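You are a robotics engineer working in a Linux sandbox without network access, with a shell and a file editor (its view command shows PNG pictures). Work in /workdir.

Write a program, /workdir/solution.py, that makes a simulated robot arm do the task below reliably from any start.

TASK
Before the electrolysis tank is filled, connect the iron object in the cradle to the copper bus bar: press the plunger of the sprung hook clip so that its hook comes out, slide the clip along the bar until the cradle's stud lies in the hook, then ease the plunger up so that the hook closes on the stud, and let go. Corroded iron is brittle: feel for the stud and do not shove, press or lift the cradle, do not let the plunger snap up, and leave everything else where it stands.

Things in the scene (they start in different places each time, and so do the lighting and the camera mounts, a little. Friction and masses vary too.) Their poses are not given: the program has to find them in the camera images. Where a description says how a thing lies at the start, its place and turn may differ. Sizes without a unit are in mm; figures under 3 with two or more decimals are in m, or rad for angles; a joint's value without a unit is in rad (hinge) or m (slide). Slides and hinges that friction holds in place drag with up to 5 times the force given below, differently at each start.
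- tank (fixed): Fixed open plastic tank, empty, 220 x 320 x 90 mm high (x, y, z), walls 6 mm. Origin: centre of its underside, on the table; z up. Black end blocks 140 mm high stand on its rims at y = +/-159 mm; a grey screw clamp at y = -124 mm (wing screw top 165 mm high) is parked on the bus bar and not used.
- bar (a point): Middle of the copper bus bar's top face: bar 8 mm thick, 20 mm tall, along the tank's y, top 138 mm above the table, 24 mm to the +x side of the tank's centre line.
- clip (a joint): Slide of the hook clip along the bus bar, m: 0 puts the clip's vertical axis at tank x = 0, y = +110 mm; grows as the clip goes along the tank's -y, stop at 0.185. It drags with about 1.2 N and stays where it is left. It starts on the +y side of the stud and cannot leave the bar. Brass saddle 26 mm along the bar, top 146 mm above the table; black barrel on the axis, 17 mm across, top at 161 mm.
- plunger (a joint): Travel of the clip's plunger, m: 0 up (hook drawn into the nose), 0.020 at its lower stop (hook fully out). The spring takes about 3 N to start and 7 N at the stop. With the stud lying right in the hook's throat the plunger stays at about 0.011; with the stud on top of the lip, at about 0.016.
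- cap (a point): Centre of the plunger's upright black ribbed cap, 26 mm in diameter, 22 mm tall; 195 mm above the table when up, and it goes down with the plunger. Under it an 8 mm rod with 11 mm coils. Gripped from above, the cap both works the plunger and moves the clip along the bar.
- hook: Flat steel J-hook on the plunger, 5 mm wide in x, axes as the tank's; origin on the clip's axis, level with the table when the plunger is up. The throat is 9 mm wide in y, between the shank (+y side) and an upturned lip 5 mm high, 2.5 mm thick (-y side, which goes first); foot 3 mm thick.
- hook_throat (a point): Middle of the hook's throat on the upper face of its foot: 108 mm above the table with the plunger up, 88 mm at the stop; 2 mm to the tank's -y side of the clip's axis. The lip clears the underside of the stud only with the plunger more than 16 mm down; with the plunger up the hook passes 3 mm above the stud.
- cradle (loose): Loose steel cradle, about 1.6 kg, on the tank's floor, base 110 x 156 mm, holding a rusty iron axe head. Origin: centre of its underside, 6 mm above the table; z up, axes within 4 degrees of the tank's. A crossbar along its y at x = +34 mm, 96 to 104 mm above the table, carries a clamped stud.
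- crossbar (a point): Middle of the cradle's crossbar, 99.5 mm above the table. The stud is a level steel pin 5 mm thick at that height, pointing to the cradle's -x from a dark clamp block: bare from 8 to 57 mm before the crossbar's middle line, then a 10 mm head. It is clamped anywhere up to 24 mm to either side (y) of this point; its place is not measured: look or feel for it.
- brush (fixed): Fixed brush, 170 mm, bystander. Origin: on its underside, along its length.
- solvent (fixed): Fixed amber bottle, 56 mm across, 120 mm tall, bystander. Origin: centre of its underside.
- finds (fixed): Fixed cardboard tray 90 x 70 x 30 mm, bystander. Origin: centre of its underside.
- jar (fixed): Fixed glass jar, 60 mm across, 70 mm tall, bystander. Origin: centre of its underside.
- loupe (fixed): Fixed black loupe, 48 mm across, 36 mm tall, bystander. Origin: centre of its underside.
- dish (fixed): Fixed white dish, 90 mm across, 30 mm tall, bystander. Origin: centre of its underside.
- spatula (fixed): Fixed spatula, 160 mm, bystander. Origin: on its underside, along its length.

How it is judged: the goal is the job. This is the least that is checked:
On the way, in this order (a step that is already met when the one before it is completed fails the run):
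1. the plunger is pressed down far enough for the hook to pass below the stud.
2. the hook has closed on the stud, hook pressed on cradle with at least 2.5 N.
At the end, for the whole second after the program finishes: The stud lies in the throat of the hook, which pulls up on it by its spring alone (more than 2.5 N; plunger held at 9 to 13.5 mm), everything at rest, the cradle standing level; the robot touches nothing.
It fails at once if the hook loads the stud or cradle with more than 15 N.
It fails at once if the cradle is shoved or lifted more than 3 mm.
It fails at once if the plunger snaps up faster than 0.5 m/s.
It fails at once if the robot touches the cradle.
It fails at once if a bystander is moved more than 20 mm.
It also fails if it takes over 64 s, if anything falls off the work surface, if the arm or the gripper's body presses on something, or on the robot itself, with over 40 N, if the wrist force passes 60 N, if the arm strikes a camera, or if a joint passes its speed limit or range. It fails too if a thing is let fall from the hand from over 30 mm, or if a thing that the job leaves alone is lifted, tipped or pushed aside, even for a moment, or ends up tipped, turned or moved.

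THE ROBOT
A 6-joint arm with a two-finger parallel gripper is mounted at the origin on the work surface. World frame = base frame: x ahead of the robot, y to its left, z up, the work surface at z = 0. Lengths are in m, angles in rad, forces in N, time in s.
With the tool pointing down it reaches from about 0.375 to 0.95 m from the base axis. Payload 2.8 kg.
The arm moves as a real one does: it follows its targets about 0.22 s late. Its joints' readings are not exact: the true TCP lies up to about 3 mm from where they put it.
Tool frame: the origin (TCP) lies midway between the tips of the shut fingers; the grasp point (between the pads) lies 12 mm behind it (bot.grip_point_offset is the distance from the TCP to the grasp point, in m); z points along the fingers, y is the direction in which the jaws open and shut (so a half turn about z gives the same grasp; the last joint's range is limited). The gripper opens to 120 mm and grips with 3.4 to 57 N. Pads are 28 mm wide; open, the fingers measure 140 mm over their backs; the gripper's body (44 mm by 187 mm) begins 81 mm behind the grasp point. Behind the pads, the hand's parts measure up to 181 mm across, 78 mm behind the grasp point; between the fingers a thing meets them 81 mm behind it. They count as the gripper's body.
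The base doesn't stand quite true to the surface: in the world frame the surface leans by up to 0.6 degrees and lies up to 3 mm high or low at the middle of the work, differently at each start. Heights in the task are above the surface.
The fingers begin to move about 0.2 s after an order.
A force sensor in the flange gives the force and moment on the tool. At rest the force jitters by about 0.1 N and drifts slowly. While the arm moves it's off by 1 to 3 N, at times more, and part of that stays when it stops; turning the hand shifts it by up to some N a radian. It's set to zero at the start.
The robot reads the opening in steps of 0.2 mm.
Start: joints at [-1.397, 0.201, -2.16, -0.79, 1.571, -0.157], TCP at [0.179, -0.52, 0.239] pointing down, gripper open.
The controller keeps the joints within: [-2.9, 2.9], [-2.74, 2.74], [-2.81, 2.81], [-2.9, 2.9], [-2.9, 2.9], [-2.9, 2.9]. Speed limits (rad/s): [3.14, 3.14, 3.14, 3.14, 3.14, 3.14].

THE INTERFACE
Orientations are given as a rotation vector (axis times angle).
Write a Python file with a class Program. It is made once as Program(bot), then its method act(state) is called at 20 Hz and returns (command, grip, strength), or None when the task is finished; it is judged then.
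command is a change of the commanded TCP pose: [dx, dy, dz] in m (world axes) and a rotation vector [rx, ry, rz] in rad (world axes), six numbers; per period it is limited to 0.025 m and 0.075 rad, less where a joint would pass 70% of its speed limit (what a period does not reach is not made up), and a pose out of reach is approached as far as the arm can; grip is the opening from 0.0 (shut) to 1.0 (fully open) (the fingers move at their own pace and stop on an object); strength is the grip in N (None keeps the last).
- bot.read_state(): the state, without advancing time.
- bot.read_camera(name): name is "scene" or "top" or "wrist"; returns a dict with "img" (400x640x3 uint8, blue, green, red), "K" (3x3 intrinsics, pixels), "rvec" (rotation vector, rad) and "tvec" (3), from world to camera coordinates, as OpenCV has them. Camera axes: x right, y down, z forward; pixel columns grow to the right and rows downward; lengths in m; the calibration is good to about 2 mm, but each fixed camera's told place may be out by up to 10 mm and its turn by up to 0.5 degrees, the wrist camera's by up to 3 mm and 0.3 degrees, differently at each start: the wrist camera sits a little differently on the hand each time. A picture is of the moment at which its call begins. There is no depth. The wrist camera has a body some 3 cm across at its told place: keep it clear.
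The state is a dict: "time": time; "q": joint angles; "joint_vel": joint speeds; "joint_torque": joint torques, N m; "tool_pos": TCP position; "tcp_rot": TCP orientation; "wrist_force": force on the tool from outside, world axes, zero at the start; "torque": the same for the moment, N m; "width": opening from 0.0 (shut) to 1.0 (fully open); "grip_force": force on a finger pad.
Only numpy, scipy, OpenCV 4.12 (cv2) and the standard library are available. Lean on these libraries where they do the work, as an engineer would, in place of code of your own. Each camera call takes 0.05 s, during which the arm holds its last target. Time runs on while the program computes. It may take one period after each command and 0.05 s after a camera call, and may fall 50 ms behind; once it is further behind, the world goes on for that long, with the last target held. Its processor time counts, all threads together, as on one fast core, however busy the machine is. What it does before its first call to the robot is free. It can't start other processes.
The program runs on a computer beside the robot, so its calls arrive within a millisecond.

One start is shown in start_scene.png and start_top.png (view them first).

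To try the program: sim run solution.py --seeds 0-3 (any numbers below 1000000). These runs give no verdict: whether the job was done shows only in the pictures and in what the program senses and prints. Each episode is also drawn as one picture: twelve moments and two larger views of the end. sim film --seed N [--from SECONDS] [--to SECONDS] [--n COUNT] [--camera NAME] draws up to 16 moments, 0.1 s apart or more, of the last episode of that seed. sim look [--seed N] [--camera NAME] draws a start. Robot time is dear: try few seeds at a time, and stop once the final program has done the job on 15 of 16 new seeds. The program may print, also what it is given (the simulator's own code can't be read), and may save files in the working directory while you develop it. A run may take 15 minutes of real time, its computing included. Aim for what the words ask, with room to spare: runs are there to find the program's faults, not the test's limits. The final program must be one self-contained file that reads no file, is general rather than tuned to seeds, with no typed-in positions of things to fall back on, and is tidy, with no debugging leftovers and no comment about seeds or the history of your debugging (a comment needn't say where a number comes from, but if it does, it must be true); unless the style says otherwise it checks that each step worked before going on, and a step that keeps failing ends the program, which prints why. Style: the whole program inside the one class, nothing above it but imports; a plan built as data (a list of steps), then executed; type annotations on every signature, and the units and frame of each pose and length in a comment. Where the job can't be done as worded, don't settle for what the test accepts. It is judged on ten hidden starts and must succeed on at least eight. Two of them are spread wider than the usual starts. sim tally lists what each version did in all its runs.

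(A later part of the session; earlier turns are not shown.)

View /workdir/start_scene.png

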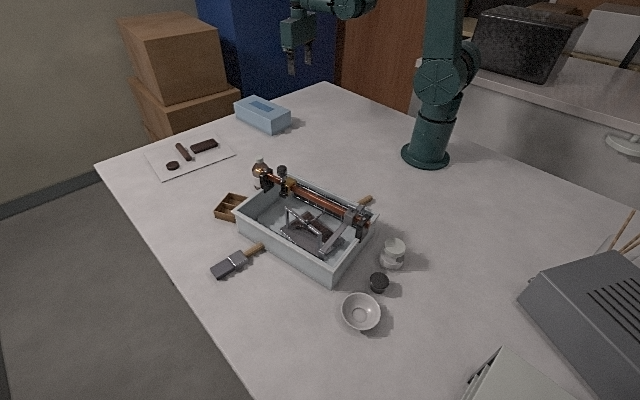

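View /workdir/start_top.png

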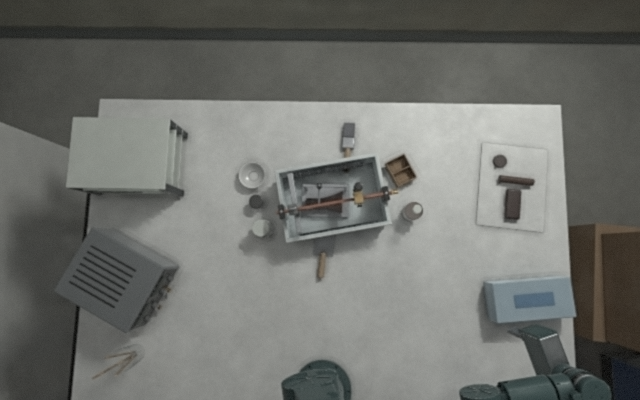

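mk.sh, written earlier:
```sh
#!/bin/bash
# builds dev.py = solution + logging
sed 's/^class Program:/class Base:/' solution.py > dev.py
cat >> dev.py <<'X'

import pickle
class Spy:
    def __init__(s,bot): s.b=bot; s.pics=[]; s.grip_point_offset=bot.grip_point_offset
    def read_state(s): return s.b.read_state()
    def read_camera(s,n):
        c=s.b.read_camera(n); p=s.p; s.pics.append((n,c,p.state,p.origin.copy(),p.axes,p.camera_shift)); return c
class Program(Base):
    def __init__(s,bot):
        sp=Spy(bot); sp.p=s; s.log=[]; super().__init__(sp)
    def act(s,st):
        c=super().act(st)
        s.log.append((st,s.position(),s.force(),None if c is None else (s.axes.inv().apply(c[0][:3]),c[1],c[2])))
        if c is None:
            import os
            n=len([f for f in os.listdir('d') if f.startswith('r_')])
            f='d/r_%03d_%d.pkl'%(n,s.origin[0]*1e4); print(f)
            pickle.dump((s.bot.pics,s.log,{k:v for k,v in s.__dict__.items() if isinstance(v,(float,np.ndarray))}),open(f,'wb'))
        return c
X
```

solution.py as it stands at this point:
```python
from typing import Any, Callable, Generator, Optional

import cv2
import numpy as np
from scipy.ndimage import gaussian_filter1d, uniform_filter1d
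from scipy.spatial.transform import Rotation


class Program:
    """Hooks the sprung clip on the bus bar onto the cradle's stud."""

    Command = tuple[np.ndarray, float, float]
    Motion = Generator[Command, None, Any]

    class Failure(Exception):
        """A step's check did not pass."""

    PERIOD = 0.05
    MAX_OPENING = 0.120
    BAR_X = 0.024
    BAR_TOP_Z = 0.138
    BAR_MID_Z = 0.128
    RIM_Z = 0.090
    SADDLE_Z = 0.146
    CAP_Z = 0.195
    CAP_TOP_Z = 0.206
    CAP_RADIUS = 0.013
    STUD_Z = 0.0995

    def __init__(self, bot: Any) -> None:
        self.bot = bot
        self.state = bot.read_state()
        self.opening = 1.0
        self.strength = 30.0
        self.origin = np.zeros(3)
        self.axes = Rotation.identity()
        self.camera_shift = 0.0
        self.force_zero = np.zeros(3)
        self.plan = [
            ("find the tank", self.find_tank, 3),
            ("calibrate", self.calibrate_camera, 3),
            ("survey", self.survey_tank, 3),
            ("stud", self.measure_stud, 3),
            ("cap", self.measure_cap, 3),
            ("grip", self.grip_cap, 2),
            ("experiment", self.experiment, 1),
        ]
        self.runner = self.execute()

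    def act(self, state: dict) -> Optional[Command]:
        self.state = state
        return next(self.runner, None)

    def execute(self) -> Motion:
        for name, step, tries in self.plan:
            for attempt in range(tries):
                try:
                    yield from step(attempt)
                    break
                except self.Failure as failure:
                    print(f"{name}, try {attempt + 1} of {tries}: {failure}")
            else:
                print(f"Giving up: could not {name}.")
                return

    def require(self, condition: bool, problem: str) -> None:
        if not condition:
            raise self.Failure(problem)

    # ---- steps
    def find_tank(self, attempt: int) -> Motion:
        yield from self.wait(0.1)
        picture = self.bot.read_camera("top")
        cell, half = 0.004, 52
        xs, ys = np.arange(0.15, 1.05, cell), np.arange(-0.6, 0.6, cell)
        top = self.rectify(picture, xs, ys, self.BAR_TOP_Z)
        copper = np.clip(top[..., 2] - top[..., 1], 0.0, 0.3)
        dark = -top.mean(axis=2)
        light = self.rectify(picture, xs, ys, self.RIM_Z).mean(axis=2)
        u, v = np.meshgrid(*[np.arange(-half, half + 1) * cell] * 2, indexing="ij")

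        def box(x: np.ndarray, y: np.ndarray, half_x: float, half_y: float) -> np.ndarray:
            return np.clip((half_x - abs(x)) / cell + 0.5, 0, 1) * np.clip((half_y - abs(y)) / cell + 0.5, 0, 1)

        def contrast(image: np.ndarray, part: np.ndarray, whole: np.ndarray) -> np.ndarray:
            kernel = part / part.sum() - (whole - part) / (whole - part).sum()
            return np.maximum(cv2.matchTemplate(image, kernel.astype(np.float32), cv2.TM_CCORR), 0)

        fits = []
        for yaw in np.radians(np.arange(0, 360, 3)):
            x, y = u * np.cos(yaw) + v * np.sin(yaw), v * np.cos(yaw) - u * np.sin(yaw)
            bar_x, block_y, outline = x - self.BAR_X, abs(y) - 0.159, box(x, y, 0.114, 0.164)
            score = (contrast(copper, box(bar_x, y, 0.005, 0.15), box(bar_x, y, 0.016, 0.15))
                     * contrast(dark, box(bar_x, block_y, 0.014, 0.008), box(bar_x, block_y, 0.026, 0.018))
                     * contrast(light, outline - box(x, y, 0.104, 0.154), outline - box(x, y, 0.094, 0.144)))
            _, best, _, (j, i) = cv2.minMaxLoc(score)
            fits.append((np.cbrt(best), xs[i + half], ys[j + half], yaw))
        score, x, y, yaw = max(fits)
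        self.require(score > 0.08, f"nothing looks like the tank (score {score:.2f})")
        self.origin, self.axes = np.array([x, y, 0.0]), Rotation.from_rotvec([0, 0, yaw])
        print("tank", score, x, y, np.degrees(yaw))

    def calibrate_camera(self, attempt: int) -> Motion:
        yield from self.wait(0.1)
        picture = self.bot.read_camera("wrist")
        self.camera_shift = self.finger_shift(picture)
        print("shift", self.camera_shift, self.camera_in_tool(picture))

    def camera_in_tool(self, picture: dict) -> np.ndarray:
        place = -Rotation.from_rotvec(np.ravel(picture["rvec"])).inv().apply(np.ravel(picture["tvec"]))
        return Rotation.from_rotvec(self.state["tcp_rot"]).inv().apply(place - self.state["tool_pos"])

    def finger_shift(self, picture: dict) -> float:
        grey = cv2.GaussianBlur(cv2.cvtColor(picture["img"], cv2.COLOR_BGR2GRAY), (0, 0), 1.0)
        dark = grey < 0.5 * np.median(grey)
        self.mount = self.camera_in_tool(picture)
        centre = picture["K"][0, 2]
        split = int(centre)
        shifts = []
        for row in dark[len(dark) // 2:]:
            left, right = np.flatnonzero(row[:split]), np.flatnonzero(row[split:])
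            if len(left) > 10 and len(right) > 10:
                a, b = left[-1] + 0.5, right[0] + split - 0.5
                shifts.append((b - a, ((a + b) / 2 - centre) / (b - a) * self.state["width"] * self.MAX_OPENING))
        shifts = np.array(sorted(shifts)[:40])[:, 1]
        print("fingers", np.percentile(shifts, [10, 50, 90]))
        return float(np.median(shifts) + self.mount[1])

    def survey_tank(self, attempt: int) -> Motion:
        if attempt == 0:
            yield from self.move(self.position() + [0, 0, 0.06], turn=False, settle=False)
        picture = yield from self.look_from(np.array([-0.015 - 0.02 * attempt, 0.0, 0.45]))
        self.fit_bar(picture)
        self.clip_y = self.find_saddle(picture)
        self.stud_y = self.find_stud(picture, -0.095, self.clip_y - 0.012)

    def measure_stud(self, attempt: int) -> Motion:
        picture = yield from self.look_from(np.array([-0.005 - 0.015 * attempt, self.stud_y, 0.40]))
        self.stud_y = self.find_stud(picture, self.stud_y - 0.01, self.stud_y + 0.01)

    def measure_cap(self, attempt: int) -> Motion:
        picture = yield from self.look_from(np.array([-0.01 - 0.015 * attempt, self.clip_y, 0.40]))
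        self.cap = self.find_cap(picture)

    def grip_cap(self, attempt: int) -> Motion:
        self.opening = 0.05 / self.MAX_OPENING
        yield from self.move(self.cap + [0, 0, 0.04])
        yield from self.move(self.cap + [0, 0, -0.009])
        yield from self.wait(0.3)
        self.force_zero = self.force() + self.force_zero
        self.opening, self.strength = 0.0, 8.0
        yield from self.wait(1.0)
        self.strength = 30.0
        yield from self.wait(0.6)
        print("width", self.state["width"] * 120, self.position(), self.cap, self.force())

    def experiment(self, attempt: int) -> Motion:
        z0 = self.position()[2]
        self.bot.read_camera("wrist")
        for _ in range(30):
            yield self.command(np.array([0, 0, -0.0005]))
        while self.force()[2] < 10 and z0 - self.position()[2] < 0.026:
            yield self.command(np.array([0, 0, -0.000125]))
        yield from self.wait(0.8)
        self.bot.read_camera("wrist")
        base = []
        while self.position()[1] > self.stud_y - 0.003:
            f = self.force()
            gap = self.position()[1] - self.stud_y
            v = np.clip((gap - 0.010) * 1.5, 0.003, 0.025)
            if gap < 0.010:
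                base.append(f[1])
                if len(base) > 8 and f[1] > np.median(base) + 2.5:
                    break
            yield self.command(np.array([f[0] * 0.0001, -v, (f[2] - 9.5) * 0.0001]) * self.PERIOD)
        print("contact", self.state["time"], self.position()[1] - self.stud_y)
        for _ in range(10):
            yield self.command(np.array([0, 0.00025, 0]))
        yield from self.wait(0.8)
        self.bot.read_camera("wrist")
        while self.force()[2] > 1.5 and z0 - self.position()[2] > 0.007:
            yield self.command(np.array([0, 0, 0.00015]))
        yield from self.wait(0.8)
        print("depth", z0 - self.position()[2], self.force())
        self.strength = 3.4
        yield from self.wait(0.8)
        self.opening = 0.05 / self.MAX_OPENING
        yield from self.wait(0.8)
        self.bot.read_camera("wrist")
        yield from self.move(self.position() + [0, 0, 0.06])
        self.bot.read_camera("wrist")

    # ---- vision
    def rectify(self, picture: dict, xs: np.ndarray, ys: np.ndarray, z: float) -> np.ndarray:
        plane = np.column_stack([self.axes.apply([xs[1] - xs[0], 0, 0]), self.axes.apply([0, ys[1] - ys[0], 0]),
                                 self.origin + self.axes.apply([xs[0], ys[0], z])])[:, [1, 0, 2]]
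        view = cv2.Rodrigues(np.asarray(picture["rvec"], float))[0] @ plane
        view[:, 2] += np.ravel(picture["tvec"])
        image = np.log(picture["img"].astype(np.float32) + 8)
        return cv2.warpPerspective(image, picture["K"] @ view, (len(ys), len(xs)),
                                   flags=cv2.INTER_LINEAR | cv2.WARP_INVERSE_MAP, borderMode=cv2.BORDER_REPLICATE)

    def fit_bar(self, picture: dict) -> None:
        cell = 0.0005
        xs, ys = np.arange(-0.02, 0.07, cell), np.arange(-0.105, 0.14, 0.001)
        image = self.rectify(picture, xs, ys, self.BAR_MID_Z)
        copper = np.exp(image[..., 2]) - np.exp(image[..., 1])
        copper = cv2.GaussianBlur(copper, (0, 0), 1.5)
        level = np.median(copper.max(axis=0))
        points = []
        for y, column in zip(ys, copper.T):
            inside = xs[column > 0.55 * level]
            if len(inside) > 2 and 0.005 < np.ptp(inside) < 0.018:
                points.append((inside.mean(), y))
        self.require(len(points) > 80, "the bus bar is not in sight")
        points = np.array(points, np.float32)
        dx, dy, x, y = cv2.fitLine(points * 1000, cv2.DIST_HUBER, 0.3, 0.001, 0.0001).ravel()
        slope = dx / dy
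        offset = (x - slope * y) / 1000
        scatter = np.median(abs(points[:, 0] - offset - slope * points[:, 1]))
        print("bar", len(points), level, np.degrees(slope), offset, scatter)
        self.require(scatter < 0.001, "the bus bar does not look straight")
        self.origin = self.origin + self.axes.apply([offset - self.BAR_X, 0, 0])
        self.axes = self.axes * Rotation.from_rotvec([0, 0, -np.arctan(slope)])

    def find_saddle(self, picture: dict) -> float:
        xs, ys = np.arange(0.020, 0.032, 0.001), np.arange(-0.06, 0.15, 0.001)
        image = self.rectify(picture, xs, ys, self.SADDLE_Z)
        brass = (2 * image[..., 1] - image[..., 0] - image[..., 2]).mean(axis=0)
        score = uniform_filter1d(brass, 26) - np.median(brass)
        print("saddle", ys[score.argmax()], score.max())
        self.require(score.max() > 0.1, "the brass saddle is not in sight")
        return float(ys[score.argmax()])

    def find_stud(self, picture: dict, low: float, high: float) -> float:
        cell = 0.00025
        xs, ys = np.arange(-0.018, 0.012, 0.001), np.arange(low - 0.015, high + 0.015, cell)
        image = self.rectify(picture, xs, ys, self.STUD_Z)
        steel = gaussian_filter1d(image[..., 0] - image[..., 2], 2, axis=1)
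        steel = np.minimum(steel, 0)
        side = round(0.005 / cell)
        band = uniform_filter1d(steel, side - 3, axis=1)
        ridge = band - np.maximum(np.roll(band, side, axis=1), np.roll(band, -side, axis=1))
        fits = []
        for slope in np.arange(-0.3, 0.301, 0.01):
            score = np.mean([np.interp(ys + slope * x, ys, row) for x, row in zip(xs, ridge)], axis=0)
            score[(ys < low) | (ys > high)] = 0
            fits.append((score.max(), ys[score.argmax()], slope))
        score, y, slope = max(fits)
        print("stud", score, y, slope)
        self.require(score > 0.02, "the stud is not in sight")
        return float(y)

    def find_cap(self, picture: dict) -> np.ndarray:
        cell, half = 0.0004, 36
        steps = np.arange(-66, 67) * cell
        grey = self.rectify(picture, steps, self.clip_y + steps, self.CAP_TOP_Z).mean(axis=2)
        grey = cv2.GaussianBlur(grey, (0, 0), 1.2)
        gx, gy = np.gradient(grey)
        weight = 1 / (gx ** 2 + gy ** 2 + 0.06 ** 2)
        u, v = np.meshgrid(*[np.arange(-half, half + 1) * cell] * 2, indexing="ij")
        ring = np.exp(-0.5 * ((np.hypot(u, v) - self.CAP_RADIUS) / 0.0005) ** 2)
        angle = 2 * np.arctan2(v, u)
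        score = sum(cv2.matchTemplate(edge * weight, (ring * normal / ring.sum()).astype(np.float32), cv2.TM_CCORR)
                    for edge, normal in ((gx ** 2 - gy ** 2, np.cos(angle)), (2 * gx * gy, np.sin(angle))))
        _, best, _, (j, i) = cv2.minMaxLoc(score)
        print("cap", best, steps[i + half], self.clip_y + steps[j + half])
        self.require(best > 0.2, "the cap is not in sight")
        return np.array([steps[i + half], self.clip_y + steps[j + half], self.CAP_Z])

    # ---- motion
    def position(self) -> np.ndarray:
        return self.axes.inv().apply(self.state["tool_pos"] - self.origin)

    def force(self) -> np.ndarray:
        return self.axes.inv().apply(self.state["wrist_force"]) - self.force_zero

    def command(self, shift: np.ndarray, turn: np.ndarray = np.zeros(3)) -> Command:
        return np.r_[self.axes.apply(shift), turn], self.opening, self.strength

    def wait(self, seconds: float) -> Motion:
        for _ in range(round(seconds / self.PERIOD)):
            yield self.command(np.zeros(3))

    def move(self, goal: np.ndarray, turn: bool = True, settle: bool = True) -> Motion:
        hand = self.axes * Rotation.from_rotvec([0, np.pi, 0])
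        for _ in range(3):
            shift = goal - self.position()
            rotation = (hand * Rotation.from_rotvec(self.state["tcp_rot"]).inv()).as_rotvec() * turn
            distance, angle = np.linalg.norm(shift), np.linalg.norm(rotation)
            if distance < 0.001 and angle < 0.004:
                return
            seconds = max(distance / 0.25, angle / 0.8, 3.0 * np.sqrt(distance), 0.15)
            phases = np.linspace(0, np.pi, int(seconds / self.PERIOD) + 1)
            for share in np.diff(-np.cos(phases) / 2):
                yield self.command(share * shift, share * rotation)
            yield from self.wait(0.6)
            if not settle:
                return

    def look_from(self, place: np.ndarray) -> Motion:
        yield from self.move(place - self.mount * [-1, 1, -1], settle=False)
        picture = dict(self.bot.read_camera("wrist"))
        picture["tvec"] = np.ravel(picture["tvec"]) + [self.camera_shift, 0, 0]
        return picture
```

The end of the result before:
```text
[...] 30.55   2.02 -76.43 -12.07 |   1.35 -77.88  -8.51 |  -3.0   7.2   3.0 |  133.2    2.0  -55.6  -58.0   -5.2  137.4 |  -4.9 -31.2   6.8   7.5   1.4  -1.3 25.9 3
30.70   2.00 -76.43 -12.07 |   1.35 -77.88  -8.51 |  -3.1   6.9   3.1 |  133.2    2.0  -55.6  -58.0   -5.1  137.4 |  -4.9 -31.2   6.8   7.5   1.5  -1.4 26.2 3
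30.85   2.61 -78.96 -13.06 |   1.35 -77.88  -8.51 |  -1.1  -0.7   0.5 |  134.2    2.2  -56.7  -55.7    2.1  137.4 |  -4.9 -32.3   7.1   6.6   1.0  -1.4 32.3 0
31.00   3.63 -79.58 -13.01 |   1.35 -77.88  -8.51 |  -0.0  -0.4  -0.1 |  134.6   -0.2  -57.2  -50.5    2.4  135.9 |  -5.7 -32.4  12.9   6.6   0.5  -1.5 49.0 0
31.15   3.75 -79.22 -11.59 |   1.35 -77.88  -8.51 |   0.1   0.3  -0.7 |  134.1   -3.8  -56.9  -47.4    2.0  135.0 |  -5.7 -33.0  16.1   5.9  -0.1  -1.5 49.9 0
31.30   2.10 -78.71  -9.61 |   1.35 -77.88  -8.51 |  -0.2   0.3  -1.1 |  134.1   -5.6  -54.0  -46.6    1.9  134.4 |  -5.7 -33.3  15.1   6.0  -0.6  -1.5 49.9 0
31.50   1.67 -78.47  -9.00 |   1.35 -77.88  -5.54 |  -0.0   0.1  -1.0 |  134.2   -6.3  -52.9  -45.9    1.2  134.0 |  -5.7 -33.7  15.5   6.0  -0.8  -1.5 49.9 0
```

```bash
cd /workdir; python3 - <<'E'
s=open('solution.py').read()
a=s.index('        self.plan = ['); b=s.index('    def require(')
s=s[:a]+'''        self.plan = [
            ("find the tank", self.find_tank, 0),
            ("calibrate", self.calibrate_camera, 0),
            ("survey", self.survey_tank, 0),
            ("stud", self.measure_stud, 0),
            ("cap", self.measure_cap, 0),
            ("grip", self.grip_cap, 1),
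            ("press", self.press_plunger, 0),
            ("slide", self.slide_to_stud, 0),
            ("press home", self.press_plunger, 0),
            ("feel", self.feel_for_stud, 3),
            ("centre", self.centre_stud, 0),
            ("close", self.close_hook, 5),
            ("let go", self.let_go, 0),
            ("inspect", self.inspect, 0),
        ]
        self.runner = self.execute()

    def act(self, state: dict) -> Optional[Command]:
        self.state = state
        return next(self.runner, None)

    def execute(self) -> Motion:
        failures = [0] * len(self.plan)
        index = 0
        while index < len(self.plan):
            name, step, steps_back = self.plan[index]
            try:
                yield from step(failures[index])
                index += 1
            except self.Failure as failure:
                failures[index] += 1
                print(f"Could not {name} (try {failures[index]} of {self.TRIES}): {failure}.")
                if failures[index] == self.TRIES:
                    print("Giving up.")
                    return
                index -= steps_back

'''+s[b:]
s=s.replace("    PERIOD = 0.05\n","    PERIOD = 0.05\n    TRIES = 3\n    STAND_OFF = 0.017\n")
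a=s.index('    def grip_cap('); b=s.index('    # ---- vision')
s=s[:a]+'''    def grip_cap(self, attempt: int) -> Motion:
        self.opening = 0.05 / self.MAX_OPENING
        yield from self.move(self.cap + [0, 0, 0.04])
        self.hover_picture = self.bot.read_camera("wrist")
        yield from self.move(self.cap + [0, 0, -0.009])
        self.force_zero = self.force_zero + (yield from self.mean_force(0.3))
        self.opening, self.strength = 0.0, 8.0
        yield from self.wait(0.6)
        self.strength = 30.0
        yield from self.wait(0.4)
        width = self.state["width"] * self.MAX_OPENING
        print("width", width, self.position() - self.cap, self.force())
        if abs(width - 2 * self.CAP_RADIUS) > 0.003:
            self.opening = 1.0
            yield from self.move(self.cap + [0, 0, 0.04])
            raise self.Failure(f"the jaws stopped at {width * 1000:.0f} mm")
        self.top_z = self.position()[2]

    def mean_force(self, seconds: float) -> Motion:
        forces = []
        for command in self.wait(seconds):
            yield command
            forces.append(self.force())
        return np.mean(forces, axis=0)

    def steer(self, along: float, up: float) -> Command:
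        across = np.clip(0.00035 * self.force()[0], -0.004, 0.004)
        return self.command(np.array([across, along, up]) * self.PERIOD)

    def hold_depth(self, clearance: float) -> float:
        relief = 0.0003 * max(self.force()[2] - self.spring - 1.5, 0.0)
        return float(np.clip(2.0 * (self.stop_z + clearance - self.position()[2]), -0.006, 0.006) + relief)

    def ticks(self, seconds: float, problem: str) -> Any:
        end = self.state["time"] + seconds
        while self.state["time"] < end:
            yield
        raise self.Failure(problem)

    def press_plunger(self, attempt: int) -> Motion:
        forces = []
        for _ in self.ticks(8.0, "the plunger does not reach its stop"):
            depth, force = self.top_z - self.position()[2], self.force()[2]
            forces.append(force)
            self.spring = float(np.median(forces[-20:]))
            if depth > 0.0165 and force > self.spring + 2.2:
                break
            self.require(force < 16.0, f"the plunger is blocked {depth * 1000:.1f} mm down")
            self.require(depth < 0.025, "the plunger has no stop: the cap may have slipped")
            yield self.steer(0.0, -np.clip(2.0 * (0.0175 - depth), 0.002, 0.012))
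        self.stop_z = self.position()[2]
        self.top_z = self.stop_z + 0.020
        print("stop", self.state["time"], depth, self.spring)

    def slide_to_stud(self, attempt: int) -> Motion:
        start = self.position()[1]
        self.drags = []
        for _ in self.ticks(14.0, "the clip does not slide"):
            y = self.position()[1]
            gap = self.stud_y + self.STAND_OFF - y
            if abs(gap) < 0.002:
                break
            self.require(abs(self.force()[1]) < 11.0, "the clip is blocked")
            speed = min(0.025, 0.008 + 1.0 * abs(y - start), 0.002 + 1.5 * abs(gap))
            yield self.steer(np.sign(gap) * speed, self.hold_depth(0.002))

    def feel_for_stud(self, attempt: int) -> Motion:
        track, drags, forces = [], [], []
        for _ in self.ticks(14.0, "the clip does not slide"):
            y = self.position()[1]
            gap = y - self.stud_y
            track.append(y)
            forces.append(self.force()[1])
            if len(track) > 4 and track[-5] - y > 0.0003:
                drags.append(forces[-3])
            drag = np.median(drags[-30:]) if len(drags) > 8 else 8.0
            if np.mean(forces[-2:]) > drag + 1.3:
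                break
            self.require(gap > -0.005, "the hook met nothing where the stud was seen")
            yield self.steer(-np.clip(0.5 * gap, 0.002, 0.005), self.hold_depth(0.0012))
        print("contact", self.state["time"], gap, drag)
        self.require(gap < 0.005, f"the hook met something {gap * 1000:.0f} mm short of the stud")
        self.contact_y, self.drag = y, drag

    def centre_stud(self, attempt: int) -> Motion:
        self.hook_y = self.contact_y + 0.0017
        yield self.command(np.array([0, 0.0015, 0]))
        for _ in self.ticks(6.0, "the clip does not slide back"):
            if self.position()[1] > self.hook_y - 0.0005:
                break
            slack = self.force()[1] + self.drag
            yield self.steer(np.clip(0.0007 * slack, 0.0018, 0.006), self.hold_depth(0.0012))
        print("centred", self.state["time"], self.position()[1] - self.contact_y)

    def hold_place(self) -> float:
        return float(np.clip(0.0004 * self.force()[1] + 1.5 * (self.hook_y - self.position()[1]), -0.004, 0.004))

    def close_hook(self, attempt: int) -> Motion:
        target = self.spring - 6.5
        calm = 0
        for _ in self.ticks(12.0, "the hook does not settle"):
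            force, rise = self.force(), self.position()[2] - self.stop_z
            calm = calm + 1 if force[2] < target + 1.2 else 0
            if calm > 8 and (np.hypot(*force[:2]) < 2.0 or calm > 40):
                break
            self.require(rise < 0.013, "the hook came up empty")
            yield self.steer(self.hold_place(), np.clip(0.0004 * (force[2] - target), -0.002, 0.003))
        print("seated", self.state["time"], 0.02 - rise, force, target, self.position()[1] - self.contact_y)
        self.require(0.0065 < rise < 0.011, f"the plunger stays {20 - rise * 1000:.1f} mm down")

    def let_go(self, attempt: int) -> Motion:
        self.strength = 5.0
        yield from self.wait(0.5)
        self.opening = 0.05 / self.MAX_OPENING
        yield from self.wait(0.7)
        self.require(self.state["width"] * self.MAX_OPENING > 0.04, "the jaws do not open")
        yield from self.move(np.r_[self.position()[:2], self.top_z + 0.049], settle=False)

    def inspect(self, attempt: int) -> Motion:
        yield from self.wait(0.1)
        self.bot.read_camera("wrist")

'''+s[b:]
open('solution.py','w').write(s)
m=open('mk.sh').read()
m=m.replace("super().__init__(sp)\n","super().__init__(sp)\n        import os\n        if not os.path.exists('nolook'): s.plan.append(('devlook',s.devlook,0))\n    def devlook(s,a):\n        s.opening=1.0\n        yield from s.look_from(np.array([-0.005,s.stud_y,0.40]))\n")
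open('mk.sh','w').write(m)
E
./mk.sh; sim run dev.py --seeds 0; sim run dev.py --seeds 14; python3 plot.py -2 -1
```

View /workdir/m.png

```text
seed 0: ran (41.56 s, 0.36 s of it while the program computed)
  peaks (forces smoothed over 0.04 s; joint_speed as a share of its limit): {'wrist_N': 15.92, 'joint_speed': 0.29}
  printed:
    tank 0.19807195041858813 0.5500000000000004 0.0520000000000006 192.00000000000003
    fingers [0.01363813 0.01404661 0.01429781]
    shift 0.002390974682775821 [ 0.07941313 -0.01165564 -0.16169503]
    bar 206 52.41129 -1.2955704 0.033576846 8.041071e-05
    saddle 0.06900000000000012 0.265029
    stud 0.07627199034392834 -0.00799999999999991 -0.01999999999999974
    stud 0.08866450699667133 -0.007499999999999889 2.7755575615628914e-16
    cap 0.5166414380073547 -0.0016 0.06900000000000012
    width 0.025449033977348434 [-0.00019276  0.00017585 -0.00901278] [-0.50927571  1.64913829 -1.23321542]
    stop 15.45 0.020146145997008563 6.03405367122619
    stop 22.2 0.01970190657538967 5.69357014777894
    contact 27.1 0.001290349425694507 6.610719043730602
    centred 30.3 0.0012742467849036062
    seated 36.1 0.009939974440429222 [ -0.29647161  -0.79147044 -10.88583876] -0.8064298522210596 0.0015171931885372024
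    d/r_001_5406.pkl
seed 0 drawn, picture: /workdir/pics/film_7_0.png
1 run
seed 14: ran (47.07 s, 0.22 s of it while the program computed)
  peaks (forces smoothed over 0.04 s; joint_speed as a share of its limit): {'wrist_N': 17.75, 'joint_speed': 0.25}
  printed:
    tank 0.20661252981222109 0.6260000000000004 -0.09199999999999953 201.00000000000003
    fingers [0.01348105 0.01399913 0.01425969]
    shift 0.0023543040488665616 [ 0.07943986 -0.01164483 -0.16168704]
    bar 202 36.166412 0.9225351 0.025516693 8.8127235e-05
    saddle 0.08800000000000013 0.23277262
    stud 0.060766735273102924 -0.036999999999999936 0.020000000000000295
    stud 0.06108883013700447 -0.036499999999999914 0.04000000000000031
    cap 0.6877731680870056 -0.0008 0.08760000000000014
    width 0.025449033977348434 [-3.51907598e-04 -6.05245384e-05 -8.98028685e-03] [-0.60660893  1.69742212 -1.64685435]
    stop 15.4667 0.020153782477774412 6.1128442915737295
    stop 25.5167 0.0207218466876736 6.029126838923171
    contact 31.2667 -0.0003835622673508121 5.899303822336461
    centred 34.4667 0.0012820670356721228
    seated 41.6667 0.010253188474059632 [ -1.01386992  -1.41153531 -14.86851498] -0.4708731610768293 0.0012756932831993473
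    d/r_002_6245.pkl
seed 14 drawn, picture: /workdir/pics/film_8_14.png
1 run
```

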